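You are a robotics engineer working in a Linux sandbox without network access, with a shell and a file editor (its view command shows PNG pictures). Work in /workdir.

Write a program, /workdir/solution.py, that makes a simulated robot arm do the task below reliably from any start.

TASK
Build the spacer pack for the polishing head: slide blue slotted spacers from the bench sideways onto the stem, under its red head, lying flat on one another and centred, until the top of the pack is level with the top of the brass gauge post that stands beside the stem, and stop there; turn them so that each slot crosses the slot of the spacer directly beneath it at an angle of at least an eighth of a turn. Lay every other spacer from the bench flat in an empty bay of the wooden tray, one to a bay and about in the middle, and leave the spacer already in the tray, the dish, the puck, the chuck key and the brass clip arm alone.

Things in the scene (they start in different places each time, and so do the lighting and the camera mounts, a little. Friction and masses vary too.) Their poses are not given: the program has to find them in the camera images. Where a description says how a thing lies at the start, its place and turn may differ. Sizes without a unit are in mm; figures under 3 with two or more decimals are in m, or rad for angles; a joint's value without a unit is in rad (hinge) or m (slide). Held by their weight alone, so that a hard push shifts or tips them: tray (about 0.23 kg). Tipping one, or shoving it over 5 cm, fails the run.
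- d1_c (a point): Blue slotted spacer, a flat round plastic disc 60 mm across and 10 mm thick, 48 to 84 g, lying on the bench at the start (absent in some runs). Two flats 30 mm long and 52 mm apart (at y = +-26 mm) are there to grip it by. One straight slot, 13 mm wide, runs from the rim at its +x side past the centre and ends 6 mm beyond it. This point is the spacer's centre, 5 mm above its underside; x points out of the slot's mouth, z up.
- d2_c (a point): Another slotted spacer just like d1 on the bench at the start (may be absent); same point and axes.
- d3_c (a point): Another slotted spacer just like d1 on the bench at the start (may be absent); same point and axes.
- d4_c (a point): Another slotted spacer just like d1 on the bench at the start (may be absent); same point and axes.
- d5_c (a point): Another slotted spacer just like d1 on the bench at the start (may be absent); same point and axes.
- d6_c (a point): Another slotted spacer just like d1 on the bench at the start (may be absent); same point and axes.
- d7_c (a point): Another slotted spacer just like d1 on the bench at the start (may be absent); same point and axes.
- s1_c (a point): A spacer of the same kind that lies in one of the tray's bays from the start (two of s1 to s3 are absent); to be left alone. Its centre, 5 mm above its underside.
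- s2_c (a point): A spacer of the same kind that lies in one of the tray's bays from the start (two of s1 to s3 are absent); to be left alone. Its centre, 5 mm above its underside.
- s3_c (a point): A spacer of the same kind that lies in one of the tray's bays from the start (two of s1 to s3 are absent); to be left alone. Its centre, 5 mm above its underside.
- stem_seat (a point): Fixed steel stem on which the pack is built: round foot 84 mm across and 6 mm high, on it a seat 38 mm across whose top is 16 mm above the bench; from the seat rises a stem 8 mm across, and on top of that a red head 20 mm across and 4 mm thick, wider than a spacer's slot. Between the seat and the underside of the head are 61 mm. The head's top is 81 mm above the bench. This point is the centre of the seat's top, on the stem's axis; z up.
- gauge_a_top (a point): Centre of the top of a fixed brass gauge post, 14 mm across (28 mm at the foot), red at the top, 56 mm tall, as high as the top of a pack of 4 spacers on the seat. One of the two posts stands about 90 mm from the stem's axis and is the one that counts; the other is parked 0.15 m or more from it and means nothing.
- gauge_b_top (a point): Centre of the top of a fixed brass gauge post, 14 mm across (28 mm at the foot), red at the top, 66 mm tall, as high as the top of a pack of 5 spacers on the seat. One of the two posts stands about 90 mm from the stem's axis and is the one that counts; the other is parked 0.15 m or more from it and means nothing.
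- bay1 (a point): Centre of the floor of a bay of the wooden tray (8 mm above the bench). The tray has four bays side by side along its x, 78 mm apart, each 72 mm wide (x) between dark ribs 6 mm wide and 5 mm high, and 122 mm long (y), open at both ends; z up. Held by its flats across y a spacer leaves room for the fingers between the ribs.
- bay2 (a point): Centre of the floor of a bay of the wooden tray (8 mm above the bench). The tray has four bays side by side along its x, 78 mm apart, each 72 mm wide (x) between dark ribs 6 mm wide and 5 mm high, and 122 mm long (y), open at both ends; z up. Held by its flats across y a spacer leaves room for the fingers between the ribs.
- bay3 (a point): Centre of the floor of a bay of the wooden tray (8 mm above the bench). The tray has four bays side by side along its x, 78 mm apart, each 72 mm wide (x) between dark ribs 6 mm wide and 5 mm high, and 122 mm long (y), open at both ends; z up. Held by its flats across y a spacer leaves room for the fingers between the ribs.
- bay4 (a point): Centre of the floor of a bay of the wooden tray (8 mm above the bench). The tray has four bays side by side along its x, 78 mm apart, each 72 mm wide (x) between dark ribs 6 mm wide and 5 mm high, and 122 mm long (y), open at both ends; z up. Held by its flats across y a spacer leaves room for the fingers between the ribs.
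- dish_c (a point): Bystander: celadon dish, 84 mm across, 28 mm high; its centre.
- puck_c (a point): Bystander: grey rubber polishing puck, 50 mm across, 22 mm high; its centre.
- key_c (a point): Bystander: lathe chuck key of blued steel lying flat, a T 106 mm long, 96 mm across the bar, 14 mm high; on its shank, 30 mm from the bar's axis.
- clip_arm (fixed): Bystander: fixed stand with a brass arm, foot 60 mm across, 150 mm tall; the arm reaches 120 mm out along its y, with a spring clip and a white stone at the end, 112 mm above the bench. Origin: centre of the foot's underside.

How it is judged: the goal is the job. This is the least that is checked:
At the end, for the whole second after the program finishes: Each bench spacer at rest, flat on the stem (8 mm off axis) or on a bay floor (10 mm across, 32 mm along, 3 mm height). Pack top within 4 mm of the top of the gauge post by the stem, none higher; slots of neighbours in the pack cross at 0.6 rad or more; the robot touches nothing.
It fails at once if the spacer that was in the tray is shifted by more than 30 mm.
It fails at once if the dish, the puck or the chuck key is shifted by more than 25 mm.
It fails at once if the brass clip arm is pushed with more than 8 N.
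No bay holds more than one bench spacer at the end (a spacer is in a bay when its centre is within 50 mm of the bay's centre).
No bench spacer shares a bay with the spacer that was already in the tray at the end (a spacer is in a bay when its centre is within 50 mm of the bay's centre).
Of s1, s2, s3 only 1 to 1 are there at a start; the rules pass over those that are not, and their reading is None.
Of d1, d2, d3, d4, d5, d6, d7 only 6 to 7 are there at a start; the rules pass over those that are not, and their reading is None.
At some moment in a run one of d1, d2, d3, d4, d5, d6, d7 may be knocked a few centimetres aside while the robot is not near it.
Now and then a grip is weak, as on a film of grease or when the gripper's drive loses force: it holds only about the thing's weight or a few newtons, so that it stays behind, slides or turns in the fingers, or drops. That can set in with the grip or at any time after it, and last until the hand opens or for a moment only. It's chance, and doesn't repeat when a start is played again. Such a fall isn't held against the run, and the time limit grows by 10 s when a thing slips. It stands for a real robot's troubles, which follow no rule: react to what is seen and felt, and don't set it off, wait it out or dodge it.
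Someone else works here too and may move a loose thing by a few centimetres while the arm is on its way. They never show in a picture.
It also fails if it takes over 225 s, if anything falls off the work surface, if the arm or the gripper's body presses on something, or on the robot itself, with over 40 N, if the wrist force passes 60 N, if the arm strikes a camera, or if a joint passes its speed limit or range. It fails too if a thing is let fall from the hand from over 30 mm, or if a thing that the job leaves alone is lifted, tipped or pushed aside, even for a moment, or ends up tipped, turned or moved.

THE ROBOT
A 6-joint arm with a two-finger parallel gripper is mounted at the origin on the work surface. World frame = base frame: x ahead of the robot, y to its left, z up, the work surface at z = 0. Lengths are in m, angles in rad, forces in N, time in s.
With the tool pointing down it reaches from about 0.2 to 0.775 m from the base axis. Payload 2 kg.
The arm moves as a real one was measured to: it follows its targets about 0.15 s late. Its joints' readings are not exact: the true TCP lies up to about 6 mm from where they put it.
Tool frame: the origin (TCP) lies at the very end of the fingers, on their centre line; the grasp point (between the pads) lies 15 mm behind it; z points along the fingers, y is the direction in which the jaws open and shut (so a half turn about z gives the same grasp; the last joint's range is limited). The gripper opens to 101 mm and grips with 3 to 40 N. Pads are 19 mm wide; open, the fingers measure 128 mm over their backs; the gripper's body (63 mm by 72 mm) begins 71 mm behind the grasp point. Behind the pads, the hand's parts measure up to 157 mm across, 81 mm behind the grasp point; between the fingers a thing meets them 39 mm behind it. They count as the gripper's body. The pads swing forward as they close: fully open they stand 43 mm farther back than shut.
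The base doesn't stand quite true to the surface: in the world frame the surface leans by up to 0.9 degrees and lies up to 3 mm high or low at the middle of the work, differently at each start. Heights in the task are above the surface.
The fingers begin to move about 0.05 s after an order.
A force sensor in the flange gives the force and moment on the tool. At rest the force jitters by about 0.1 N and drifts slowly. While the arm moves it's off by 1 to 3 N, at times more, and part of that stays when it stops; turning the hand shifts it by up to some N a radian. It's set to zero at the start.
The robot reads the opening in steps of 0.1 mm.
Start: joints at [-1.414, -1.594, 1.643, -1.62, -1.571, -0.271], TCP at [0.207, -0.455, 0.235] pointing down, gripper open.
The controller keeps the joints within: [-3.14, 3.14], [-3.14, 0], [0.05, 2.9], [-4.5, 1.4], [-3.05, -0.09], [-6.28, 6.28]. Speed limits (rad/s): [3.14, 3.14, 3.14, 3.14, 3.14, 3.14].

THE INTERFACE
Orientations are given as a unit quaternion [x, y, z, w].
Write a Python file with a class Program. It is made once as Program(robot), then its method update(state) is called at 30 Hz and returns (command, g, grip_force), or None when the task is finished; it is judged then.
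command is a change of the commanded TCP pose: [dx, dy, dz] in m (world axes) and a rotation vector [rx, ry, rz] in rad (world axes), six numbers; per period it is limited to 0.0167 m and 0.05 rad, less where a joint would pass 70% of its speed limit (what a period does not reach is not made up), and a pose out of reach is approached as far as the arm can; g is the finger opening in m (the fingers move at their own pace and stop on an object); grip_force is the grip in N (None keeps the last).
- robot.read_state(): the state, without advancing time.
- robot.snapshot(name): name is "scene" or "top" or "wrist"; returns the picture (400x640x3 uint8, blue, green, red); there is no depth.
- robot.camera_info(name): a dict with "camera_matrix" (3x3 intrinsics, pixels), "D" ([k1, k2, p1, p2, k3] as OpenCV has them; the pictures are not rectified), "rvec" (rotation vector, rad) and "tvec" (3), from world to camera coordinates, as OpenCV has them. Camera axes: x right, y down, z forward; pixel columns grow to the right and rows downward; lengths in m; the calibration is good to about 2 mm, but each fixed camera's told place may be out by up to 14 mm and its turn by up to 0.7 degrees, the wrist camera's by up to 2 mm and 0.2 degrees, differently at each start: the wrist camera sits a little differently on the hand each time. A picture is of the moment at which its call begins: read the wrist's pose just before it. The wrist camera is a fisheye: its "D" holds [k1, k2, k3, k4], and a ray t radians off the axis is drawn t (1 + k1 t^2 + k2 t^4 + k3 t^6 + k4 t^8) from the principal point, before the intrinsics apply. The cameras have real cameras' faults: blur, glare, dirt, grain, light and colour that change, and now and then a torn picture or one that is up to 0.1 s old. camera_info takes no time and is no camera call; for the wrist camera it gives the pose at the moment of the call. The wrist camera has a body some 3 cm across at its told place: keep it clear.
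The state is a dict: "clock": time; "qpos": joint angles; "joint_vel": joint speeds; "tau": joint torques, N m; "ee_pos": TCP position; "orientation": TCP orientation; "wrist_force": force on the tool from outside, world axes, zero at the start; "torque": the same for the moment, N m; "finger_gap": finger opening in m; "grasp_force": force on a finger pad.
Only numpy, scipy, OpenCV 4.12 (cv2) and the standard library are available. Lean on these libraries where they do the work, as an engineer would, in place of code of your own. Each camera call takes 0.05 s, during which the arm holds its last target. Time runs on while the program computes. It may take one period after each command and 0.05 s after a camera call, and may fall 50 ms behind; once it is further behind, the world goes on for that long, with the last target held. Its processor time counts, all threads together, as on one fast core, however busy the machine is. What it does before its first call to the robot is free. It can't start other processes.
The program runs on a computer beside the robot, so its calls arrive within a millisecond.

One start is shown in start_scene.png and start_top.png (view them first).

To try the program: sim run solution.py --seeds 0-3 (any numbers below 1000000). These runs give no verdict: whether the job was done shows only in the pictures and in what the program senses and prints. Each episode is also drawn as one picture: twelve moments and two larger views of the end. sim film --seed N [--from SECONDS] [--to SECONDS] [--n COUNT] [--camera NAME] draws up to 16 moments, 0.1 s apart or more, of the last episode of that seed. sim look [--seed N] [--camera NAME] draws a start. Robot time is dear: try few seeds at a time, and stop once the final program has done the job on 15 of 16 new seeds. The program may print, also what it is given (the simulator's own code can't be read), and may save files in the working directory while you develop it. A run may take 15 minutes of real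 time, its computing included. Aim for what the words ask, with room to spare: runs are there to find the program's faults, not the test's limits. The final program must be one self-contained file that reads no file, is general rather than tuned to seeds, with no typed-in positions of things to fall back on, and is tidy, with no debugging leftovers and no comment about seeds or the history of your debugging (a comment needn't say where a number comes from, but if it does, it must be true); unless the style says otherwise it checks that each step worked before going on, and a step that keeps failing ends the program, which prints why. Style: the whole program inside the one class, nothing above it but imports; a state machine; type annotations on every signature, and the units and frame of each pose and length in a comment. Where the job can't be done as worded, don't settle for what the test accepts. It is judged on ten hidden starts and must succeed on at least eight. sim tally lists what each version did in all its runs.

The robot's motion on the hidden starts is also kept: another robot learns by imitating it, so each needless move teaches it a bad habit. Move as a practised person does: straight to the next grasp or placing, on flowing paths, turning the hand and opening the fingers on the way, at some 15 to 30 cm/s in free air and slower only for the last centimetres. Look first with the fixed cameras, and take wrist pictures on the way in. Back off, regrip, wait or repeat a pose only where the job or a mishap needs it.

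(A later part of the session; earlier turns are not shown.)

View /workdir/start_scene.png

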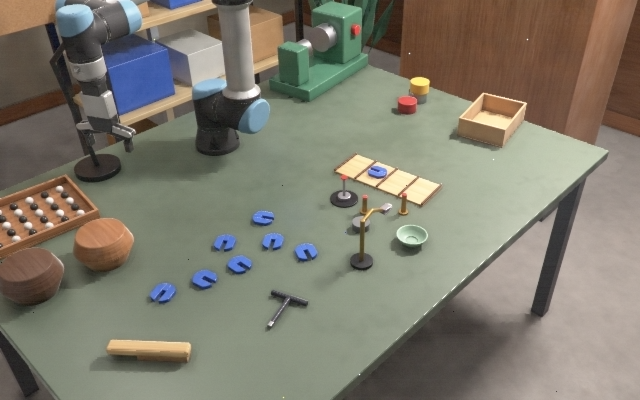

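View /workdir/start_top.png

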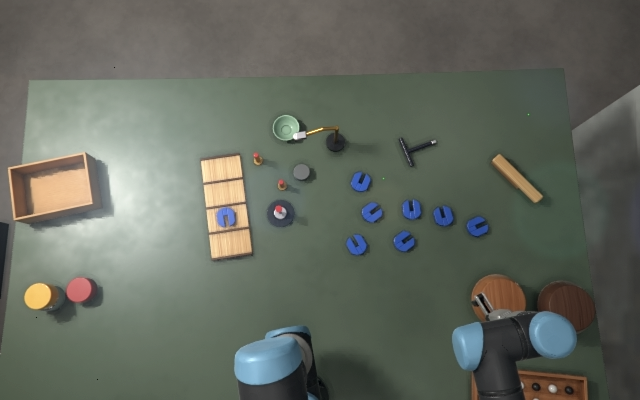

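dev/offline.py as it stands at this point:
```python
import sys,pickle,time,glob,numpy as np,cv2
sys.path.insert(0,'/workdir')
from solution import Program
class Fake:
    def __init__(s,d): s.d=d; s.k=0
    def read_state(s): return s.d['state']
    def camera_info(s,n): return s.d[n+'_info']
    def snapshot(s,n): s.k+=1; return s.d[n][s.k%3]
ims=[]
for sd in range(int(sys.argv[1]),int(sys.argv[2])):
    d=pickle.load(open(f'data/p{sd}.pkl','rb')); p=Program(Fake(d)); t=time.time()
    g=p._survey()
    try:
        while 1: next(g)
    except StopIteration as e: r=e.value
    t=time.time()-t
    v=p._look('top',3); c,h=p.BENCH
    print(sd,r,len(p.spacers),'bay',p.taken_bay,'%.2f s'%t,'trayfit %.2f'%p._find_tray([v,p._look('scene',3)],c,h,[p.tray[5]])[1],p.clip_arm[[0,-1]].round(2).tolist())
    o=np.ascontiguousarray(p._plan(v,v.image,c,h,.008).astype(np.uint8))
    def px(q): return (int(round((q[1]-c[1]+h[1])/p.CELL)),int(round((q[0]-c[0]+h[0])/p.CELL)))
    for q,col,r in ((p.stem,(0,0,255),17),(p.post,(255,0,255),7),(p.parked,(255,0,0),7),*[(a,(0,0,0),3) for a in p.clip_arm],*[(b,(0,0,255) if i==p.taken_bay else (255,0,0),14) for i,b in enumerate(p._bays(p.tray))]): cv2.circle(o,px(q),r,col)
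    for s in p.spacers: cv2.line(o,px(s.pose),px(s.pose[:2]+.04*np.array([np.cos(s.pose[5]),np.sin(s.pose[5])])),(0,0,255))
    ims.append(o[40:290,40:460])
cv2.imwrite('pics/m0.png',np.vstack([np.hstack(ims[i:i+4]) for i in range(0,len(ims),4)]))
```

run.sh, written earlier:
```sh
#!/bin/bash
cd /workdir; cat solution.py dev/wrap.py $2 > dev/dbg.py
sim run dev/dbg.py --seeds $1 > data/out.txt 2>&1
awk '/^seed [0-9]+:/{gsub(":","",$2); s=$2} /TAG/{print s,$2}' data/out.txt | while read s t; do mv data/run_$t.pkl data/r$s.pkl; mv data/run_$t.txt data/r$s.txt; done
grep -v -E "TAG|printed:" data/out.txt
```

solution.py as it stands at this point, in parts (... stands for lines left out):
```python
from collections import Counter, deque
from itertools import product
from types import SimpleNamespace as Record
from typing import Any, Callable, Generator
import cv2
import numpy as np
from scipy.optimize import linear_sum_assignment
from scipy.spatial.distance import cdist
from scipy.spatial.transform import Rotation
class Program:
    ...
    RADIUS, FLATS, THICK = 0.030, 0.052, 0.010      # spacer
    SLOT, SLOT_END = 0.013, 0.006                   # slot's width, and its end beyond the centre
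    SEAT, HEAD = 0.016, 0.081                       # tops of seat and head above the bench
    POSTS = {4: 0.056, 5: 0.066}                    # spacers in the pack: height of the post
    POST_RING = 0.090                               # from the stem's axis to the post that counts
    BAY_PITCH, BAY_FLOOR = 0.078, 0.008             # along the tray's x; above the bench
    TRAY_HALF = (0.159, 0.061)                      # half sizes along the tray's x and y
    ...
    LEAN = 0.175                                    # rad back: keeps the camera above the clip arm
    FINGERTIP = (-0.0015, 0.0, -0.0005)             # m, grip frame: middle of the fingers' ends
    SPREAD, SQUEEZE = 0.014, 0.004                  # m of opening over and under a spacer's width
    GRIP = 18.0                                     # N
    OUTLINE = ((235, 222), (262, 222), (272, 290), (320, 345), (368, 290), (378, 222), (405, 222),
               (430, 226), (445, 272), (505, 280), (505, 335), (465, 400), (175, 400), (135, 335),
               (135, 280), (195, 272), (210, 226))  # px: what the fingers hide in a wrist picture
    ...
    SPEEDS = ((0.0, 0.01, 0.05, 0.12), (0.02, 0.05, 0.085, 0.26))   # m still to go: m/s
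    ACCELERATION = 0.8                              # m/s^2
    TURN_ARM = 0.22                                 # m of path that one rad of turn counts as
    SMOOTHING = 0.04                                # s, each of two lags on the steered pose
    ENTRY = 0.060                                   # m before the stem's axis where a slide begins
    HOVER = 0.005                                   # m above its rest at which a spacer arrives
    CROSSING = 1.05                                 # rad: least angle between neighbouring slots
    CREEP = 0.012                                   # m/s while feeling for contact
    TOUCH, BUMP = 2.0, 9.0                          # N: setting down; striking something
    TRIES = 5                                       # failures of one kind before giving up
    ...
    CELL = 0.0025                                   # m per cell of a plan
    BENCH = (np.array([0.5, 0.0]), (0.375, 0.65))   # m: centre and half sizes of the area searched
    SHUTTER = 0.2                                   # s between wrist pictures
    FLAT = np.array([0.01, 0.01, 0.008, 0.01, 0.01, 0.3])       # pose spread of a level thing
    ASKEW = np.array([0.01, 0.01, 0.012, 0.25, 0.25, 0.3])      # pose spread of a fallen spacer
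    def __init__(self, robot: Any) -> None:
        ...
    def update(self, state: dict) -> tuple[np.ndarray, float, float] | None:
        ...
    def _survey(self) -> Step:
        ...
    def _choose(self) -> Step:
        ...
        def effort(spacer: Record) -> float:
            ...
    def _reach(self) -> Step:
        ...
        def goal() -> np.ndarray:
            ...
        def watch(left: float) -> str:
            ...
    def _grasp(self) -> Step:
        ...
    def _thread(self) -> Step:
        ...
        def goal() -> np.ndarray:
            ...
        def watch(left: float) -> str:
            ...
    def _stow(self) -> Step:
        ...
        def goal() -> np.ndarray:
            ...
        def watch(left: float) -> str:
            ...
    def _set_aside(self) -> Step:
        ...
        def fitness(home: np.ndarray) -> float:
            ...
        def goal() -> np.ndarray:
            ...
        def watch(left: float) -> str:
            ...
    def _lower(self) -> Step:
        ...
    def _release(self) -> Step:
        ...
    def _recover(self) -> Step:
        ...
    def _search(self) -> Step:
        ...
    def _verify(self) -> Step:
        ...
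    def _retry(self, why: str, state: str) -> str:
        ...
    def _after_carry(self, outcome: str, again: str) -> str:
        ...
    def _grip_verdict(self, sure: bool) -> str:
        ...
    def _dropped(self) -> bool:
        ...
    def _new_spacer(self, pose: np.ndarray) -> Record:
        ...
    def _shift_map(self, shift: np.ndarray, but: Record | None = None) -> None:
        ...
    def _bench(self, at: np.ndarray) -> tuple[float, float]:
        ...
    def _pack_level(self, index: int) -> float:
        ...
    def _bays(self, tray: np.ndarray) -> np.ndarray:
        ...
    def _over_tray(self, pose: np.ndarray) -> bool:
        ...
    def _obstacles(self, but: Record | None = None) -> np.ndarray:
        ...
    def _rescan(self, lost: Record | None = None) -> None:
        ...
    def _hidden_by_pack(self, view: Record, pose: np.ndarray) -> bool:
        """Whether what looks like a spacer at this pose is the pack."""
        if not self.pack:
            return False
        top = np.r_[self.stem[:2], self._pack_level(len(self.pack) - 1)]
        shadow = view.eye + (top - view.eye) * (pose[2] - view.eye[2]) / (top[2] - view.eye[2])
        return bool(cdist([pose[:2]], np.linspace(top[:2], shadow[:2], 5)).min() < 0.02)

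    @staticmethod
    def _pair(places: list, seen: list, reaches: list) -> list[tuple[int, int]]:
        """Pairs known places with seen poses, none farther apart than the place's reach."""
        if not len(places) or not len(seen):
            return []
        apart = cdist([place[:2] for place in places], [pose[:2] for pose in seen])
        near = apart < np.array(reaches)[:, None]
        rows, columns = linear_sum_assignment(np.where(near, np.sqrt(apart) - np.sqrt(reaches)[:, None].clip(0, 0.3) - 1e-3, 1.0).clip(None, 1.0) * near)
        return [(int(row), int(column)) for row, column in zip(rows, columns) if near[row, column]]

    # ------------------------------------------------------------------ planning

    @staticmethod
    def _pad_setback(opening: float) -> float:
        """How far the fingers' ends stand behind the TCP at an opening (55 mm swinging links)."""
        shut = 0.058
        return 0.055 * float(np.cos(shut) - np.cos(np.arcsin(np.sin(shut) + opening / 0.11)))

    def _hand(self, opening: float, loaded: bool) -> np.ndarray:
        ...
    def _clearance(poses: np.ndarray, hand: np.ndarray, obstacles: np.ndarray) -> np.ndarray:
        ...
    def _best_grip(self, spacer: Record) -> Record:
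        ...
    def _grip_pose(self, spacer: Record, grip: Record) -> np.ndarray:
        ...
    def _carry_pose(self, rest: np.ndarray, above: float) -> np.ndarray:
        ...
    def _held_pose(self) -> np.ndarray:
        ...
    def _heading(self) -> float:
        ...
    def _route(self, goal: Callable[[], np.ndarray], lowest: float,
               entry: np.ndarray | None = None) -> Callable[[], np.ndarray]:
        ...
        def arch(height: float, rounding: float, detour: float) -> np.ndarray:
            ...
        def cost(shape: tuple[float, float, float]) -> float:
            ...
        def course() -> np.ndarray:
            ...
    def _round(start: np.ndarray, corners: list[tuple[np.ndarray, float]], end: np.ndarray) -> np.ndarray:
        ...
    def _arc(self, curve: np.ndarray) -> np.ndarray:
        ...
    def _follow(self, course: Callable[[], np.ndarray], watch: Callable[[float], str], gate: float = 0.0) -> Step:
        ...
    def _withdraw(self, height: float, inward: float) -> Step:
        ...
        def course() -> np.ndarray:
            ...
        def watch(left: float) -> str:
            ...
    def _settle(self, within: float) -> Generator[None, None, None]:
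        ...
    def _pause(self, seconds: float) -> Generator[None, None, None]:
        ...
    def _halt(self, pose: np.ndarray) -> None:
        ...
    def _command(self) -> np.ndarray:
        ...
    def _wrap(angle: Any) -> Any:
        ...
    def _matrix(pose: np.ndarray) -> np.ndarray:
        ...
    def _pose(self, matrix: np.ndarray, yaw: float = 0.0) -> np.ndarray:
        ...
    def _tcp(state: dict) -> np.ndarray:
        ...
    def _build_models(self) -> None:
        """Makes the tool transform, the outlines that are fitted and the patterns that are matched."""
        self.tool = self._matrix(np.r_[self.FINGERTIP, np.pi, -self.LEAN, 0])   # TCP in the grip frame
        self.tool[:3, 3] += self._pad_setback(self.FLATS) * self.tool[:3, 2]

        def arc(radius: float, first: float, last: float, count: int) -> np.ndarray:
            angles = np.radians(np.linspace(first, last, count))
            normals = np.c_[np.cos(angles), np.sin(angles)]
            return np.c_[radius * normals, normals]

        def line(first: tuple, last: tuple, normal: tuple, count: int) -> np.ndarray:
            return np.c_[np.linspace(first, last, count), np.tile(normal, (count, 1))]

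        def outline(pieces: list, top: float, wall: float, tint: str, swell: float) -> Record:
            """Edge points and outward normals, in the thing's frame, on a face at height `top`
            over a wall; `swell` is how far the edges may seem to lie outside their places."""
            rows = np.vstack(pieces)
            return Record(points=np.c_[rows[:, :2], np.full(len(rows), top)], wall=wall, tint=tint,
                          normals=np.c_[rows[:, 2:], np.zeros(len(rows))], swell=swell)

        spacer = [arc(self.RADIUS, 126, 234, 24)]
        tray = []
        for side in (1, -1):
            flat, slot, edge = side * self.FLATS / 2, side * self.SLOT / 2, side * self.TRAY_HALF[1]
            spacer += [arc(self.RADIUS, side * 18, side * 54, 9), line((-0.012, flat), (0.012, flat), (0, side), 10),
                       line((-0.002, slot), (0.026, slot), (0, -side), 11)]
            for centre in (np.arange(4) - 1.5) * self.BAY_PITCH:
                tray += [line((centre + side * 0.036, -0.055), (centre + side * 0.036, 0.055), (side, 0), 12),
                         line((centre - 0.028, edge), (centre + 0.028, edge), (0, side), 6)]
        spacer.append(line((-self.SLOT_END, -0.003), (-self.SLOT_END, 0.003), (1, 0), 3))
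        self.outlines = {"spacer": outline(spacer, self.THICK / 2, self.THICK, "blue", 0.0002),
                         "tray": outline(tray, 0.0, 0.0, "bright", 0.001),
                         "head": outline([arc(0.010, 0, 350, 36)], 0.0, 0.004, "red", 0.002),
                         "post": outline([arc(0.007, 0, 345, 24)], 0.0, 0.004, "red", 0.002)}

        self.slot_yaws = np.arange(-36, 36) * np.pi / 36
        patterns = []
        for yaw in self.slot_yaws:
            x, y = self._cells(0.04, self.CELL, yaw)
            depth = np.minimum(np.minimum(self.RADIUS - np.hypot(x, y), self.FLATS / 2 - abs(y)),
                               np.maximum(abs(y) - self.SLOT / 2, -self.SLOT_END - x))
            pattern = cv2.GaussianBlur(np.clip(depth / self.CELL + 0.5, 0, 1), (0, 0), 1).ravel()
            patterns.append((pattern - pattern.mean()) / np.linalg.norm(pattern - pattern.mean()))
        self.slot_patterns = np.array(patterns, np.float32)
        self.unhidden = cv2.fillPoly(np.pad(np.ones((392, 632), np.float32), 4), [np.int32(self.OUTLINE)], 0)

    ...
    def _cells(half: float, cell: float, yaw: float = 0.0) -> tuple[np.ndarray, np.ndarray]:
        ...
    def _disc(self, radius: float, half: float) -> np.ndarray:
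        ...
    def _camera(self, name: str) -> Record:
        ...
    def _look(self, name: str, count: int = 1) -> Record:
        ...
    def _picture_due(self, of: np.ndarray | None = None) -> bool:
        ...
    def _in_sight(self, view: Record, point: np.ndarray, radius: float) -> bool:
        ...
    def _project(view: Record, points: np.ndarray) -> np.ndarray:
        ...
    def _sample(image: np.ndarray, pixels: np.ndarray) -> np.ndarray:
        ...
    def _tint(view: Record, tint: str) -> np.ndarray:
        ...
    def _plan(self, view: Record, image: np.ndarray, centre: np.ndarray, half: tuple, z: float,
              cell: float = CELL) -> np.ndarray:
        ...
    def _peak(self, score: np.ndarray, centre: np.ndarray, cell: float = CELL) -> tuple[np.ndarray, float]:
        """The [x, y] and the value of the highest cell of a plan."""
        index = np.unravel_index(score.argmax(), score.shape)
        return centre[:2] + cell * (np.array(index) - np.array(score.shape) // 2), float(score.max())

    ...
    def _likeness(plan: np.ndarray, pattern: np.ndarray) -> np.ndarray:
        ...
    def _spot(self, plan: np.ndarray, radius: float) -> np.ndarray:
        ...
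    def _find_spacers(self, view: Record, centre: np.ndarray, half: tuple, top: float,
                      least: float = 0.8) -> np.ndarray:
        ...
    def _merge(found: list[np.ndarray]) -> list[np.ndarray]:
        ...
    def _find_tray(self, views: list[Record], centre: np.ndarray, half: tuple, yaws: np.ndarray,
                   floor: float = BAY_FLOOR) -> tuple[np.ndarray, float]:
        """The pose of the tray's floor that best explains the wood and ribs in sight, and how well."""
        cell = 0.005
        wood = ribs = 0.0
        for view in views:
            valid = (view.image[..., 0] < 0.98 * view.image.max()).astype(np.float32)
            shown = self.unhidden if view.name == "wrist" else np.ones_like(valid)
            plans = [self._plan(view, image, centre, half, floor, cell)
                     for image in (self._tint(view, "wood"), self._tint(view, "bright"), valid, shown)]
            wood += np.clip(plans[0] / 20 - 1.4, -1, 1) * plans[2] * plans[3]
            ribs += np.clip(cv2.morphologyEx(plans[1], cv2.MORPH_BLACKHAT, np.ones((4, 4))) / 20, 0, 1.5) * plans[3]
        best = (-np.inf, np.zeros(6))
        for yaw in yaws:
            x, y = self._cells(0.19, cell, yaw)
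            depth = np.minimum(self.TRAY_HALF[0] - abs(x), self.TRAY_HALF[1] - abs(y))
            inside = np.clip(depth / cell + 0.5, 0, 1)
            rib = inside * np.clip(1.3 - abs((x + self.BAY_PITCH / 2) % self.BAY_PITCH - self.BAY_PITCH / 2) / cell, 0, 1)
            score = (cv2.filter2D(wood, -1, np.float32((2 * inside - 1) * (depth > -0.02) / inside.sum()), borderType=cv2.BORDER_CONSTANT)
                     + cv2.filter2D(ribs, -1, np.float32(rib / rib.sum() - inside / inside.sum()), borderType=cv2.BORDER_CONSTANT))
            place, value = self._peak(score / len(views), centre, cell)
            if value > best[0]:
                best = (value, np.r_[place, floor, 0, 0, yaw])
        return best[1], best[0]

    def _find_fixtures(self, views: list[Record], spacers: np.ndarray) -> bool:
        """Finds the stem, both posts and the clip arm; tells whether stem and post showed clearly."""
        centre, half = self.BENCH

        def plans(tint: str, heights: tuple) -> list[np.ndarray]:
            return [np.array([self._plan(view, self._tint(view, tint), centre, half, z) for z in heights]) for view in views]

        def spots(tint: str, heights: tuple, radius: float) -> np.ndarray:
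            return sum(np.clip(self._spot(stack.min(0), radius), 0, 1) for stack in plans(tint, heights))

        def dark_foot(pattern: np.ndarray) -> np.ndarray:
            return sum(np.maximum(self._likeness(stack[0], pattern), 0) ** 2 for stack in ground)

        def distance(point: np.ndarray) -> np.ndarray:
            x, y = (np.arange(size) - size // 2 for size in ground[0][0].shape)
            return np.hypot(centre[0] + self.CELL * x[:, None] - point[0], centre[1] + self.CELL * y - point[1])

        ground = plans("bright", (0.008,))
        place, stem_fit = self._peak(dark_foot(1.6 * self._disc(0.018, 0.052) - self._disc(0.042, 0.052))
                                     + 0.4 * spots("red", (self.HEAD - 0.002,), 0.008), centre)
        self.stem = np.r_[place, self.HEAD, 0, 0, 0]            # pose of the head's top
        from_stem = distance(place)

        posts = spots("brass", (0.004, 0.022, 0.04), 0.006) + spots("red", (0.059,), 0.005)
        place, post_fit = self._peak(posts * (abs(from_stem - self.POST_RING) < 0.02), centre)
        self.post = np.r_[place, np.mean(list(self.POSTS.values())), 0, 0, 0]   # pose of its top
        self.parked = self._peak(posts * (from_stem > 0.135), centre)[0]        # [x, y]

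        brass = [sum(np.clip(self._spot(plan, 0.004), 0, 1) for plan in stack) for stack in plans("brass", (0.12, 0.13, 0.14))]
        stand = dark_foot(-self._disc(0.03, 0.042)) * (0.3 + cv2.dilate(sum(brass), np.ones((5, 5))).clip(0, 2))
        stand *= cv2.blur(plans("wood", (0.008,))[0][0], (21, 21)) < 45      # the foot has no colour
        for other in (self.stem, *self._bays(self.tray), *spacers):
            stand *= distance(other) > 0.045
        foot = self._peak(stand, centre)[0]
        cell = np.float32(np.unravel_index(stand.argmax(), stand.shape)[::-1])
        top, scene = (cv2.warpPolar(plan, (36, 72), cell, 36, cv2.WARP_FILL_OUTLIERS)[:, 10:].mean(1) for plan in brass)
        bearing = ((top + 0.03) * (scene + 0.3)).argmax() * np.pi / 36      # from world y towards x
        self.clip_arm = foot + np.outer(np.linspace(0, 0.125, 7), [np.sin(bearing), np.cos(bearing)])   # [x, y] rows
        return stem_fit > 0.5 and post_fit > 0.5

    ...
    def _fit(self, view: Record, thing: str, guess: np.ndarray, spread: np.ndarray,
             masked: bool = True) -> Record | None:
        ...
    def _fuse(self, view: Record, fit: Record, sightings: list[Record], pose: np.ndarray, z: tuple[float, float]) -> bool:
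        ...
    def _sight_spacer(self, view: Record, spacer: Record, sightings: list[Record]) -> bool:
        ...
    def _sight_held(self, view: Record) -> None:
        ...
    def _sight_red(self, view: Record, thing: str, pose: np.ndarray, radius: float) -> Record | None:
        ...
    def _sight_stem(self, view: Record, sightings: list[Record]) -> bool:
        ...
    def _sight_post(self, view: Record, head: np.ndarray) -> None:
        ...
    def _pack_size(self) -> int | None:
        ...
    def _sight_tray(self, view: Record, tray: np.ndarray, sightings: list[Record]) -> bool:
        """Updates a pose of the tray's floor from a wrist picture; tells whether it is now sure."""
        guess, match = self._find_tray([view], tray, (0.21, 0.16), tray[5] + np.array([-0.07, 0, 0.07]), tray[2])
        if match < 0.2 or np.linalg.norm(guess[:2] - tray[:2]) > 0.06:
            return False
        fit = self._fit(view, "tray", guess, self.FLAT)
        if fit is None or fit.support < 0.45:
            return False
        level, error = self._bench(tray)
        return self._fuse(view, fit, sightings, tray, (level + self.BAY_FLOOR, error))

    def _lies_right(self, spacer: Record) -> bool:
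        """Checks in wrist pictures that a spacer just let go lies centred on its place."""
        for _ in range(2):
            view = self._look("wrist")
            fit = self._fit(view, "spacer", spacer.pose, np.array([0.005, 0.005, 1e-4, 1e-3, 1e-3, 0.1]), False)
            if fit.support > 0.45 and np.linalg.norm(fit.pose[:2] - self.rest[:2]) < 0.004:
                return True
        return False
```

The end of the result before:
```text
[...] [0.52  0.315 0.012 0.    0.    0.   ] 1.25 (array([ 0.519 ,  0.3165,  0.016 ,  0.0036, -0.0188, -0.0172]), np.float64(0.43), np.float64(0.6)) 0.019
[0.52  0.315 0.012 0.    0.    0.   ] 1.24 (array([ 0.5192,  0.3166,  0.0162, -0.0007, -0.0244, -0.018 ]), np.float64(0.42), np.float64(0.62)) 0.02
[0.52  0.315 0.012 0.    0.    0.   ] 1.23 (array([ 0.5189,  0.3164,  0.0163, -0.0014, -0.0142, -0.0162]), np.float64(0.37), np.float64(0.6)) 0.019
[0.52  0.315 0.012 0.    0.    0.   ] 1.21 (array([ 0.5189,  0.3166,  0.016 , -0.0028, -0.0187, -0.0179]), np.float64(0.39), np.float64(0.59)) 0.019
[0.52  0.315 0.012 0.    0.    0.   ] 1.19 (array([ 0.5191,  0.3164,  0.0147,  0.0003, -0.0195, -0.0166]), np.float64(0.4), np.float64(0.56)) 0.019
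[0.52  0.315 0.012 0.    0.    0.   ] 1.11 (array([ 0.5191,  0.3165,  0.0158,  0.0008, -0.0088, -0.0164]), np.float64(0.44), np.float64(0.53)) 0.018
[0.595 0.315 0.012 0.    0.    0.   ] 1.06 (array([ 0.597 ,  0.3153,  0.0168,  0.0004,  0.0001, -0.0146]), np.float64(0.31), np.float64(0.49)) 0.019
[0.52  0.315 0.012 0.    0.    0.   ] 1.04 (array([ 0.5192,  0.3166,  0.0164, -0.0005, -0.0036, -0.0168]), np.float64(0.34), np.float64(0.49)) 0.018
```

```bash
cd /workdir; python3 - <<'E'
exec(open('dev/ed.py').read())
rep('''        tray = []
        for side in (1, -1):
            flat, slot, edge = side * self.FLATS / 2, side * self.SLOT / 2, side * self.TRAY_HALF[1]
''','''        for side in (1, -1):
            flat, slot = side * self.FLATS / 2, side * self.SLOT / 2
''')
between('''            for centre in (np.arange(4) - 1.5) * self.BAY_PITCH:
''','''        spacer.append(line''','')
rep('''                         "tray": outline(tray, 0.0, 0.0, "bright", 0.001),
''','')
between('''        guess, match = self._find_tray([view]''','''    def _lies_right''','''        level, error = self._bench(tray)
        pose, match = self._find_tray([view], tray, (0.21, 0.16), tray[5] + np.array([-0.05, 0, 0.05]), level, 2.0)
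        if match < 0.5:
            return False
        fit = Record(pose=pose, covariance=np.diag([0.0015, 0.0015, 0.01, 0.01, 0.01, 0.03]) ** 2)
        return self._fuse(view, fit, sightings, tray, (level + self.BAY_FLOOR, error))

''')
rep('''                   floor: float = BAY_FLOOR) -> tuple[np.ndarray, float]:
        """The pose of the tray's floor that best explains the wood and ribs in sight, and how well."""
        cell = 0.005
''','''                   level: float = 0.0, pull: float = 0.0) -> tuple[np.ndarray, float]:
        """The pose of the tray's floor that best explains the wood and ribs in sight, and how well.

        `level` is the bench's world z; `pull` is the score lost per metre away from `centre`.
        """
        cell, floor = 0.005, level + self.BAY_FLOOR
''')
rep("half, floor, cell)","half, floor + 0.003, cell)")
rep('''        best = (-np.inf, np.zeros(6))
        for yaw in yaws:
''','''        away = cell * np.hypot(*(np.indices(wood.shape) - np.reshape(wood.shape, (2, 1, 1)) // 2))
        best = (-np.inf, np.zeros(6))
        for yaw in yaws:
''')
rep("self._peak(score / len(views), centre, cell)","self._peak(score / len(views) - pull * away, centre, cell)")
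rep("np.ones((4, 4))","np.ones((5, 5))")
between('''        index = np.unravel_index(score.argmax(), score.shape)
        return centre''','''    @staticmethod
    def _likeness''','''        row, column = np.unravel_index(score.argmax(), score.shape)
        near = np.pad(score, 1, "edge")[row:row + 3, column:column + 3]
        between = [0.5 * (a - c) / min(a - 2 * b + c, -1e-9) for a, b, c in (near[:, 1], near[1])]
        return centre[:2] + cell * (np.array([row, column]) + between - np.array(score.shape) // 2), float(score.max())

''')
rep('''(21, 21)) < 45      # the foot has no colour''','''(31, 31)) < 30      # the foot has no colour''')
save()
E
python3 dev/offline.py 0 24 | cut -c1-90 | sed -n '7p;18p;23p'; dev/run.sh 2-3; head -150 data/r2.txt
```

```text
6 choose 7 bay 0 0.48 s trayfit 1.38 [[0.69, -0.25], [0.68, -0.12]]
17 choose 7 bay 2 0.71 s trayfit 0.89 [[0.7, -0.1], [0.69, 0.03]]
22 choose 6 bay 1 0.72 s trayfit 1.23 [[0.73, -0.18], [0.76, -0.06]]
seed 2: ran (217.59 s, 1.49 s of it while the program computed)
  peaks (forces smoothed over 0.04 s; joint_speed as a share of its limit): {'wrist_N': 10.6, 'joint_speed': 0.49}; upsets: ['d1 was moved 19 mm at 2.2 s', 'd7 knocked at 44.1 s']
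    a spacer lies 0.018 m from where it was
    one more spacer is in sight [0.3 0.4 0.  0.  0.  2.9]
    one more spacer is in sight [0.3 0.4 0.  0.  0.  2.9]
    one more spacer is in sight [0.3 0.4 0.  0.  0.  2.9]
    one more spacer is in sight [0.3 0.4 0.  0.  0.  2.9]
    one more spacer is in sight [0.3 0.4 0.  0.  0.  2.9]
    one more spacer is in sight [0.3 0.4 0.  0.  0.  3. ]
    a spacer lies 0.035 m from where it was
    one more spacer is in sight [0.3 0.4 0.  0.  0.  2.9]
    51.6 s: a spacer is out of place
    the spacer has moved
    one more spacer is in sight [0.3 0.4 0.  0.  0.  2.9]
    a spacer lies 0.035 m from where it was
    one more spacer is in sight [0.3 0.4 0.  0.  0.  2.9]
    56.9 s: a spacer is out of place
    the spacer has moved
    one more spacer is in sight [0.3 0.4 0.  0.  0.  2.9]
    a spacer lies 0.035 m from where it was
    one more spacer is in sight [0.3 0.4 0.  0.  0.  2.9]
    62.2 s: a spacer is out of place
    the spacer has moved
    one more spacer is in sight [0.3 0.4 0.  0.  0.  2.9]
    a spacer lies 0.034 m from where it was
    one more spacer is in sight [0.3 0.4 0.  0.  0.  2.9]
    67.6 s: a spacer is out of place
    the spacer has moved
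    one more spacer is in sight [0.3 0.4 0.  0.  0.  2.9]
    a spacer lies 0.034 m from where it was
    one more spacer is in sight [0.3 0.4 0.  0.  0.  2.9]
    72.9 s: a spacer is out of place
    the spacer has moved
    one more spacer is in sight [0.3 0.4 0.  0.  0.  2.9]
    a spacer lies 0.035 m from where it was
    one more spacer is in sight [0.3 0.4 0.  0.  0.  2.9]
    78.1 s: a spacer is out of place
    the spacer has moved
    one more spacer is in sight [0.3 0.4 0.  0.  0.  2.9]
    a spacer lies 0.034 m from where it was
    one more spacer is in sight [0.3 0.4 0.  0.  0.  2.8]
    83.6 s: a spacer is out of place
    the spacer has moved
    one more spacer is in sight [0.3 0.4 0.  0.  0.  2.9]
    a spacer lies 0.034 m from where it was
    one more spacer is in sight [0.3 0.4 0.  0.  0.  2.8]
    88.9 s: a spacer is out of place
    the spacer has moved
    one more spacer is in sight [0.3 0.4 0.  0.  0.  2.9]
    a spacer lies 0.034 m from where it was
    one more spacer is in sight [0.3 0.4 0.  0.  0.  2.9]
    94.2 s: a spacer is out of place
    the spacer has moved
    one more spacer is in sight [0.3 0.4 0.  0.  0.  2.9]
    a spacer lies 0.034 m from where it was
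    one more spacer is in sight [0.3 0.4 0.  0.  0.  2.9]
    99.5 s: a spacer is out of place
    the spacer has moved
    one more spacer is in sight [0.3 0.4 0.  0.  0.  2.9]
    a spacer lies 0.034 m from where it was
    one more spacer is in sight [0.3 0.4 0.  0.  0.  2.9]
    104.9 s: a spacer is out of place
    the spacer has moved
    one more spacer is in sight [0.3 0.4 0.  0.  0.  2.9]
    a spacer lies 0.034 m from where it was
    one more spacer is in sight [0.3 0.4 0.  0.  0.  2.9]
    110.3 s: a spacer is out of place
    the spacer has moved
    one more spacer is in sight [0.3 0.4 0.  0.  0.  2.9]
    a spacer lies 0.034 m from where it was
    one more spacer is in sight [0.3 0.4 0.  0.  0.  2.9]
    116.0 s: a spacer is out of place
    the spacer has moved
    one more spacer is in sight [0.3 0.4 0.  0.  0.  2.9]
    a spacer lies 0.034 m from where it was
    one more spacer is in sight [0.3 0.4 0.  0.  0.  2.9]
    121.4 s: a spacer is out of place
    the spacer has moved
    one more spacer is in sight [0.3 0.4 0.  0.  0.  2.9]
    a spacer lies 0.034 m from where it was
    one more spacer is in sight [0.3 0.4 0.  0.  0.  2.9]
    126.8 s: a spacer is out of place
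    the spacer has moved
    one more spacer is in sight [0.3 0.4 0.  0.  0.  2.9]
    a spacer lies 0.034 m from where it was
    one more spacer is in sight [0.3 0.4 0.  0.  0.  2.9]
    132.4 s: a spacer is out of place
    the spacer has moved
    one more spacer is in sight [0.3 0.4 0.  0.  0.  2.9]
    a spacer lies 0.034 m from where it was
    one more spacer is in sight [0.3 0.4 0.  0.  0.  2.9]
    137.8 s: a spacer is out of place
    the spacer has moved
    one more spacer is in sight [0.3 0.4 0.  0.  0.  2.9]
    a spacer lies 0.034 m from where it was
    one more spacer is in sight [0.3 0.4 0.  0.  0.  2.9]
    143.3 s: a spacer is out of place
    the spacer has moved
    one more spacer is in sight [0.3 0.4 0.  0.  0.  2.9]
    a spacer lies 0.034 m from where it was
    one more spacer is in sight [0.3 0.4 0.  0.  0.  2.9]
    148.8 s: a spacer is out of place
    the spacer has moved
    one more spacer is in sight [0.3 0.4 0.  0.  0.  2.9]
    a spacer lies 0.034 m from where it was
    one more spacer is in sight [0.3 0.4 0.  0.  0.  2.8]
    154.3 s: a spacer is out of place
    the spacer has moved
    one more spacer is in sight [0.3 0.4 0.  0.  0.  2.9]
    a spacer lies 0.034 m from where it was
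    one more spacer is in sight [0.3 0.4 0.  0.  0.  2.9]
    159.8 s: a spacer is out of place
    the spacer has moved
    one more spacer is in sight [0.3 0.4 0.  0.  0.  2.8]
    a spacer lies 0.034 m from where it was
    one more spacer is in sight [0.3 0.4 0.  0.  0.  2.8]
    165.2 s: a spacer is out of place
    the spacer has moved
    one more spacer is in sight [0.3 0.4 0.  0.  0.  2.8]
    a spacer lies 0.034 m from where it was
    one more spacer is in sight [0.3 0.4 0.  0.  0.  2.8]
    170.6 s: a spacer is out of place
    the spacer has moved
    175.0 s: carrying a spacer: not seen clearly
    177.1 s: carrying a spacer: not seen clearly
    179.2 s: carrying a spacer: not seen clearly
    one more spacer is in sight [0.3 0.4 0.  0.  0.  2.8]
    a spacer lies 0.032 m from where it was
    one more spacer is in sight [0.3 0.4 0.  0.  0.  2.8]
    182.6 s: a spacer is out of place
    the spacer has moved
    one more spacer is in sight [0.3 0.4 0.  0.  0.  2.9]
    a spacer lies 0.032 m from where it was
    one more spacer is in sight [0.3 0.4 0.  0.  0.  2.9]
    187.9 s: a spacer is out of place
    the spacer has moved
    one more spacer is in sight [0.3 0.4 0.  0.  0.  2.9]
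    a spacer lies 0.032 m from where it was
    one more spacer is in sight [0.3 0.4 0.  0.  0.  2.9]
    193.6 s: a spacer is out of place
    the spacer has moved
    one more spacer is in sight [0.3 0.4 0.  0.  0.  2.9]
    a spacer lies 0.032 m from where it was
    one more spacer is in sight [0.3 0.4 0.  0.  0.  2.9]
    199.0 s: a spacer is out of place
    the spacer has moved
    one more spacer is in sight [0.3 0.4 0.  0.  0.  2.9]
    a spacer lies 0.032 m from where it was
    one more spacer is in sight [0.3 0.4 0.  0.  0.  2.9]
    204.4 s: a spacer is out of place
    the spacer has moved
    one more spacer is in sight [0.3 0.4 0.  0.  0.  2.9]
    a spacer lies 0.032 m from where it was
    one more spacer is in sight [0.3 0.4 0.  0.  0.  2.9]
    210.2 s: a spacer is out of place
    the spacer has moved
    one more spacer is in sight [0.3 0.4 0.  0.  0.  2.9]
    post rays 11 spread 0.57 h=65.9 5
    seats [18.6 19.2 21.1 20.6 20.5] levels [-2.8  0.5  3.9  0.5 -0.3]
seed 3: ran (55.48 s, 0.73 s of it while the program computed)
  peaks (forces smoothed over 0.04 s; joint_speed as a share of its limit): {'wrist_N': 11.66, 'joint_speed': 0.43}; upsets: ['d1 was moved 25 mm at 2.7 s', 'd7 knocked at 27.6 s']
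    a spacer lies 0.022 m from where it was
    the spacer has shifted in the fingers
    a spacer lies 0.070 m from where it was
    31.8 s: carrying a spacer: askew
    37.8 s: a spacer slipped out of the fingers
    a spacer lies 0.007 m from where it was
    45.3 s: carrying a spacer: not seen clearly
    47.6 s: carrying a spacer: not seen clearly
    49.6 s: carrying a spacer: not seen clearly
    51.7 s: carrying a spacer: not seen clearly
    giving up after 5 tries: carrying a spacer: not seen clearly
    post rays 9 spread 0.21 h=59.3 4
    seats [13.4 16.  14.2 15.2] levels [-5.8  0.2 -1.1 -4.5]
seed 2 drawn, picture: /workdir/pics/film_30_2.png
seed 3 drawn, picture: /workdir/pics/film_30_3.png
2 run
0.03 == choose aim [208.1 -456.3 243.5 -0.0 10.0 -65.5] err [-0.0 -0.0 -0.0 0.0 0.0 0.0] held None gap 100.8 gf 0.0 seats []
0.03 == reach aim [208.1 -456.3 243.5 -0.0 10.0 -65.5] err [-0.0 -0.0 -0.0 0.0 0.0 0.0] held None gap 100.8 gf 0.0 seats []
0.03    fit #2 spacer [378.6 -276.2 3.0 0.5 -0.1 -9.4] sup 0.90 shown 1.00
0.03       fused [378.3 -276.9 4.0 0.5 -0.1 -9.4] False
0.86    fit #3 spacer [378.6 -276.1 3.0 0.7 -0.0 -9.1] sup 0.90 shown 1.00
0.86       fused [378.4 -276.6 3.7 0.6 -0.0 -9.2] True
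1.07    fit #4 spacer [380.5 -272.8 -2.3 0.5 -0.3 -8.3] sup 0.85 shown 1.00
1.07       fused [379.1 -275.4 1.7 0.6 -0.1 -8.9] True
1.29    fit #5 spacer [380.3 -273.0 -1.9 0.7 -0.0 -8.4] sup 0.89 shown 1.00
1.29       fused [379.6 -274.7 0.7 0.6 -0.1 -8.8] True
1.51    fit #6 spacer [379.6 -275.0 2.0 0.5 0.2 -8.8] sup 0.97 shown 1.00
1.51       fused [379.6 -274.7 0.8 0.6 -0.1 -8.8] True
1.73    fit #7 spacer [380.0 -275.0 2.7 0.5 -0.0 -9.2] sup 0.97 shown 1.00
1.73       fused [379.9 -274.6 0.6 0.6 -0.0 -8.9] True
1.94    fit #8 spacer [384.0 -268.3 -1.2 0.3 -0.3 -7.1] sup 1.00 shown 1.00
1.94       fused [381.1 -272.2 -1.9 0.6 -0.1 -8.7] True
2.16    fit #9 spacer [380.7 -275.3 3.7 0.2 -0.2 -8.8] sup 1.00 shown 1.00
2.16       fused [381.0 -273.3 -0.1 0.5 -0.1 -8.7] True
2.38    fit #10 spacer [381.1 -275.3 4.2 0.1 -0.0 -8.7] sup 1.00 shown 1.00
2.38       fused [380.9 -274.4 1.6 0.5 -0.1 -8.7] True
2.59    fit #11 spacer [380.9 -275.2 3.5 0.3 0.1 -9.2] sup 1.00 shown 1.00
2.59       fused [380.7 -274.9 2.4 0.4 -0.1 -8.8] True
2.81    fit #12 spacer [381.0 -275.2 3.7 0.6 0.3 -9.6] sup 1.00 shown 1.00
2.81       fused [380.7 -275.1 2.6 0.4 -0.0 -8.9] True
3.02    fit #13 spacer [381.2 -274.9 0.3 0.8 0.2 -9.6] sup 1.00 shown 1.00
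3.02       fused [381.0 -274.9 1.8 0.5 -0.0 -8.9] True
3.24    fit #14 spacer [381.3 -275.1 3.9 0.8 0.1 -9.5] sup 1.00 shown 0.94
3.24       fused [381.0 -275.0 2.2 0.5 -0.0 -9.0] True
3.69 == grasp aim [381.0 -275.0 2.2 0.0 0.0 -9.0] err [-0.0 0.0 1.3 0.0 0.0 0.0] held None gap 66.0 gf 0.0 seats []
3.92    fit #15 spacer [0.6 -0.7 0.7 0.7 1.3 -0.7] sup 0.89 shown 1.00
3.92    fit #15 spacer [0.0 -0.8 -0.3 0.5 0.0 -0.3] sup 0.87 shown 1.00
3.92 == thread aim [381.0 -275.0 2.2 0.0 0.0 -9.0] err [0.2 -0.2 0.3 -0.0 -0.0 0.0] held [-0.1 -0.5 -0.3 0.5 0.0 -0.2] gap 51.3 gf 17.3 seats []
4.14    fit #16 spacer [0.6 -0.7 0.8 0.7 1.0 -0.9] sup 0.89 shown 1.00
4.14    fit #16 spacer [0.0 -0.7 -0.3 0.5 0.0 -0.5] sup 0.87 shown 1.00
4.36    fit #17 spacer [0.7 -0.7 0.6 0.7 1.0 -0.7] sup 0.85 shown 1.00
4.36    fit #17 spacer [0.2 -0.7 -0.3 0.5 0.0 -0.6] sup 0.84 shown 1.00
4.58    fit #18 spacer [0.6 -0.7 0.5 0.8 1.7 -0.8] sup 0.84 shown 1.00
4.58    fit #18 spacer [0.1 -0.8 -0.3 0.5 0.0 -0.8] sup 0.84 shown 1.00
4.79    fit #19 spacer [0.6 -0.7 0.8 0.7 0.9 -0.6] sup 0.84 shown 1.00
4.79    fit #19 spacer [0.1 -0.8 -0.2 0.5 0.0 -0.5] sup 0.84 shown 1.00
5.01    fit #20 spacer [0.6 -0.7 0.7 0.5 1.3 -0.7] sup 0.85 shown 1.00
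5.01    fit #20 spacer [0.1 -0.8 -0.2 0.5 0.0 -0.4] sup 0.85 shown 1.00
5.22    fit #21 spacer [0.5 -0.7 0.5 0.6 1.2 -0.7] sup 0.85 shown 1.00
5.22    fit #21 spacer [0.1 -0.7 -0.2 0.5 0.0 -0.5] sup 0.85 shown 1.00
5.44    fit #22 spacer [0.5 -0.8 0.3 0.5 1.6 -0.8] sup 0.86 shown 1.00
5.44    fit #22 spacer [0.1 -0.7 -0.2 0.5 0.0 -0.8] sup 0.86 shown 1.00
5.66    fit #23 spacer [0.5 -0.7 0.3 0.6 1.2 -0.8] sup 0.86 shown 1.00
5.66    fit #23 spacer [0.1 -0.8 -0.2 0.5 0.0 -0.7] sup 0.86 shown 1.00
5.88    fit #24 spacer [0.6 -0.7 0.5 0.4 0.7 -0.9] sup 0.87 shown 1.00
5.88    fit #24 spacer [0.1 -0.8 -0.2 0.5 0.0 -0.5] sup 0.87 shown 1.00
6.09    fit #25 spacer [0.5 -0.8 0.5 0.4 0.7 -0.7] sup 0.89 shown 1.00
6.09    fit #25 spacer [0.1 -0.7 -0.2 0.5 0.1 -0.6] sup 0.89 shown 1.00
6.09    fit #25 head [403.4 180.5 82.1 0.0 -0.0 0.0] sup 0.97 shown 1.00
6.09       fused [403.6 181.5 80.4 0.0 -0.0 -0.0] False
6.31    fit #26 spacer [0.6 -0.7 0.7 0.4 0.6 -1.0] sup 0.87 shown 1.00
6.31    fit #26 spacer [0.1 -0.8 -0.2 0.5 0.1 -0.8] sup 0.89 shown 1.00
6.31    fit #26 head [403.7 182.0 81.1 0.0 -0.0 0.0] sup 1.00 shown 1.00
6.31       fused [403.7 181.9 80.2 0.0 -0.0 -0.0] True
6.53    fit #27 spacer [0.6 -0.7 0.5 0.4 1.1 -0.8] sup 0.87 shown 1.00
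6.53    fit #27 spacer [0.1 -0.8 -0.1 0.5 0.1 -0.6] sup 0.89 shown 1.00
6.53    fit #27 head [403.6 180.4 79.8 -0.0 0.0 0.0] sup 0.92 shown 1.00
6.53       fused [403.6 180.6 81.4 0.0 0.0 -0.0] True
6.74    fit #28 spacer [0.5 -0.7 0.6 0.7 1.3 -1.2] sup 0.87 shown 1.00
6.74    fit #28 spacer [0.1 -0.6 -0.1 0.5 0.1 -1.1] sup 0.89 shown 1.00
6.74    fit #28 head [403.3 179.7 80.9 0.0 0.0 -0.0] sup 1.00 shown 1.00
6.74       fused [403.4 179.8 82.5 0.0 0.0 -0.0] True
6.96    fit #29 head [403.2 179.7 82.1 0.0 0.0 -0.0] sup 1.00 shown 1.00
6.96       fused [403.4 179.8 82.7 0.0 0.0 -0.0] True
7.17    fit #30 head [404.4 179.7 80.9 -0.0 -0.0 0.0] sup 0.86 shown 1.00
7.17       fused [403.4 179.8 81.0 0.0 0.0 -0.0] True
7.39    fit #31 head [402.3 180.0 81.0 -0.0 0.0 0.0] sup 1.00 shown 1.00
7.39       fused [403.5 179.8 82.5 0.0 0.0 -0.0] True
7.71 == lower aim [403.4 180.5 30.6 -0.5 -0.0 -5.9] err [-6.2 0.7 -0.4 -0.0 0.0 -0.0] held [0.1 -0.7 -0.1 0.5 0.1 -0.9] gap 51.3 gf 18.4 seats []
8.47 == release aim [403.4 180.5 24.0 -0.5 -0.0 -5.9] err [-0.0 -0.0 -0.2 -0.0 0.0 0.0] held [0.1 -0.7 -0.1 0.5 0.1 -0.9] gap 51.3 gf 19.0 seats [18.6]
8.64    fit #34 spacer [403.5 179.8 23.7 0.0 0.0 -6.8] sup 0.71 shown 1.00
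8.64 == choose aim [403.4 180.5 24.0 -0.5 -0.0 -5.9] err [-0.0 -0.0 -0.5 -0.0 0.0 -0.0] held None gap 64.7 gf 0.0 seats [18.6]
8.64 == reach aim [403.4 180.5 24.0 -0.5 -0.0 -5.9] err [-0.0 -0.0 -0.5 -0.0 0.0 -0.0] held None gap 64.7 gf 0.0 seats [18.6]
9.39    fit #35 spacer [432.7 -94.1 11.3 -0.0 -0.2 59.6] sup 0.73 shown 0.86
9.39       fused [431.4 -100.0 4.4 -0.1 -0.2 59.7] False
9.61    fit #36 spacer [432.3 -95.5 10.0 0.0 -0.3 59.5] sup 0.80 shown 1.00
9.61       fused [431.5 -99.2 5.3 -0.1 -0.2 59.7] True
9.82    fit #37 spacer [432.5 -94.9 11.1 -0.2 -0.2 58.7] sup 0.80 shown 1.00
9.82       fused [431.8 -98.4 6.1 -0.1 -0.2 59.4] True
10.51    fit #38 spacer [432.0 -98.1 6.3 -0.2 -0.2 59.8] sup 0.97 shown 0.83
10.51       fused [431.9 -98.2 5.9 -0.1 -0.2 59.5] True
10.72    fit #39 spacer [431.9 -98.4 5.9 -0.1 -0.2 60.2] sup 0.97 shown 1.00
10.72       fused [431.9 -98.4 5.7 -0.1 -0.2 59.7] True
10.94    fit #40 spacer [431.9 -98.4 5.8 -0.3 -0.1 60.2] sup 0.97 shown 1.00
10.94       fused [431.9 -98.4 5.7 -0.2 -0.2 59.8] True
11.16    fit #41 spacer [432.1 -98.5 2.8 -0.2 -0.3 60.5] sup 0.97 shown 1.00
11.16       fused [432.0 -98.3 5.4 -0.2 -0.2 59.9] True
11.38    fit #42 spacer [432.2 -98.1 6.3 -0.2 -0.1 60.6] sup 0.98 shown 0.97
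11.38       fused [432.1 -98.3 5.5 -0.2 -0.2 60.0] True
11.86 == grasp aim [432.1 -98.3 5.5 0.0 0.0 60.0] err [-0.1 0.2 1.5 0.0 -0.0 -0.1] held None gap 66.0 gf 0.0 seats [18.6]
12.09    fit #43 spacer [-0.1 -0.8 -0.8 -0.2 1.6 -0.7] sup 0.89 shown 1.00
12.09    fit #43 spacer [-0.1 -0.7 -0.3 -0.1 -0.2 -0.9] sup 0.86 shown 1.00
12.09 == thread aim [432.1 -98.3 5.5 0.0 0.0 60.0] err [0.2 0.1 0.3 -0.0 -0.0 -0.0] held [-0.2 -0.4 -0.3 -0.1 -0.2 -0.5] gap 51.3 gf 16.3 seats [18.6]
12.31    fit #44 spacer [-0.2 -0.8 -1.1 -0.2 1.8 -0.8] sup 0.89 shown 1.00
12.31    fit #44 spacer [-0.1 -0.8 -0.3 -0.1 -0.2 -0.9] sup 0.86 shown 1.00
12.53    fit #45 spacer [-0.1 -0.9 -1.3 -0.6 2.3 -0.3] sup 0.91 shown 1.00
12.53    fit #45 spacer [-0.0 -0.8 -0.3 -0.1 -0.2 -0.3] sup 0.91 shown 1.00
12.74    fit #46 spacer [-0.0 -0.9 -1.2 -0.7 2.1 -0.3] sup 0.90 shown 1.00
12.74    fit #46 spacer [0.1 -0.9 -0.3 -0.1 -0.2 -0.2] sup 0.91 shown 1.00
12.96    fit #47 spacer [-0.4 -1.0 -1.9 -0.5 2.9 -0.0] sup 0.90 shown 1.00
12.96    fit #47 spacer [-0.1 -1.0 -0.3 -0.1 -0.2 0.1] sup 0.90 shown 1.00
13.18    fit #48 spacer [-0.2 -1.0 -1.4 -0.6 2.2 0.0] sup 0.90 shown 1.00
13.18    fit #48 spacer [-0.0 -1.0 -0.4 -0.1 -0.2 -0.1] sup 0.90 shown 1.00
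13.39    fit #49 spacer [-0.4 -1.1 -1.5 -0.8 3.4 0.3] sup 0.90 shown 1.00
13.39    fit #49 spacer [-0.2 -1.0 -0.4 -0.1 -0.2 -0.0] sup 0.89 shown 1.00
13.61    fit #50 spacer [-0.4 -0.9 -1.3 -0.5 3.9 -0.2] sup 0.91 shown 1.00
13.61    fit #50 spacer [-0.5 -0.9 -0.4 -0.1 -0.2 -0.3] sup 0.90 shown 1.00
13.82    fit #51 spacer [-0.3 -0.9 -1.3 -0.4 3.5 -0.6] sup 0.91 shown 1.00
13.82    fit #51 spacer [-0.3 -0.9 -0.4 -0.1 -0.2 -0.3] sup 0.90 shown 1.00
13.82    fit #51 head [405.1 181.4 82.5 0.0 -0.0 -0.0] sup 1.00 shown 0.81
13.82       fused [405.0 181.2 83.6 0.0 -0.0 -0.0] False
14.04    fit #52 spacer [-0.1 -0.9 -0.8 -0.5 3.0 -0.3] sup 0.91 shown 1.00
14.04    fit #52 spacer [-0.3 -0.9 -0.4 -0.1 -0.2 -0.2] sup 0.89 shown 1.00
14.04    fit #52 head [404.2 180.2 82.2 -0.0 0.0 0.0] sup 1.00 shown 1.00
14.04    fit #52 post [500.2 169.9 61.4 0.0 -0.0 -0.0] sup 1.00 shown 1.00
14.04       fused [404.3 180.2 83.7 0.0 0.0 -0.0] True
14.26    fit #53 head [404.3 180.3 83.4 -0.0 0.0 0.0] sup 1.00 shown 1.00
14.26    fit #53 post [500.9 169.5 62.1 0.0 -0.0 0.0] sup 0.96 shown 1.00
14.26       fused [404.3 180.3 83.6 0.0 0.0 -0.0] True
14.47    fit #54 head [404.2 180.3 83.6 -0.0 0.0 0.0] sup 1.00 shown 1.00
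14.47    fit #54 post [501.0 168.7 61.7 -0.0 -0.0 -0.0] sup 0.96 shown 1.00
14.47       fused [404.3 180.3 83.6 0.0 0.0 -0.0] True
14.69    fit #55 head [405.6 182.8 83.8 -0.0 0.0 -0.0] sup 1.00 shown 1.00
14.69    fit #55 post [500.5 168.1 61.9 0.0 -0.0 0.0] sup 0.92 shown 1.00
14.69       fused [404.6 180.9 83.4 0.0 0.0 0.0] True
15.07 == lower aim [404.0 181.6 39.0 0.1 0.2 61.5] err [-3.0 -5.2 -0.0 0.0 0.0 -0.0] held [-0.3 -0.9 -0.4 -0.1 -0.2 -0.2] gap 51.3 gf 15.8 seats [18.6]
15.64 == release aim [404.0 181.6 34.8 0.1 0.2 61.5] err [-0.0 0.2 -0.2 0.0 -0.0 -0.0] held [-0.3 -0.9 -0.4 -0.1 -0.2 -0.2] gap 51.3 gf 16.2 seats [18.6 19.2]
15.81    fit #58 spacer [404.5 181.0 34.0 -0.0 -0.0 62.3] sup 0.64 shown 1.00
15.81 == choose aim [404.0 181.6 34.8 0.1 0.2 61.5] err [-0.0 0.2 -0.5 0.0 0.0 -0.0] held None gap 64.8 gf 0.0 seats [18.6 19.2]
15.81 == reach aim [404.0 181.6 34.8 0.1 0.2 61.5] err [-0.0 0.2 -0.5 0.0 0.0 -0.0] held None gap 64.8 gf 0.0 seats [18.6 19.2]
17.89    fit #59 spacer [469.1 -438.1 9.6 -0.8 -0.7 3.6] sup 0.63 shown 0.84
17.89       fused [468.9 -440.0 7.6 -1.0 -0.7 3.6] False
18.11    fit #60 spacer [468.8 -442.8 6.3 0.6 -0.9 3.7] sup 0.67 shown 1.00
18.11       fused [468.7 -441.8 6.6 -0.2 -0.8 3.7] True
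18.32    fit #61 spacer [468.7 -443.5 6.3 1.1 -3.2 3.7] sup 0.67 shown 1.00
18.32       fused [468.7 -442.6 6.3 0.2 -1.6 3.7] True
18.54    fit #62 spacer [468.4 -456.0 -18.4 -14.1 20.4 -5.5] sup 0.48 shown 1.00
18.82    fit #63 spacer [469.3 -444.6 5.5 2.7 -1.9 3.0] sup 0.93 shown 0.86
18.82       fused [468.9 -443.9 5.1 0.7 -1.5 3.4] True
19.04    fit #64 spacer [468.9 -444.9 3.6 1.4 -0.3 3.5] sup 1.00 shown 0.93
19.04       fused [468.9 -444.6 4.4 0.8 -1.3 3.4] True
19.26    fit #65 spacer [468.8 -444.9 2.9 1.3 0.3 3.3] sup 1.00 shown 0.97
19.26       fused [469.0 -444.8 4.0 0.9 -1.0 3.4] True
19.48    fit #66 spacer [468.7 -444.9 2.5 1.5 0.8 3.2] sup 1.00 shown 0.98
19.48       fused [468.9 -444.8 3.8 0.9 -0.8 3.4] True
20.02 == grasp aim [468.9 -444.8 3.8 0.0 0.0 3.4] err [-0.0 0.3 1.3 0.0 0.0 -0.0] held None gap 66.0 gf 0.0 seats [18.6 19.2]
```

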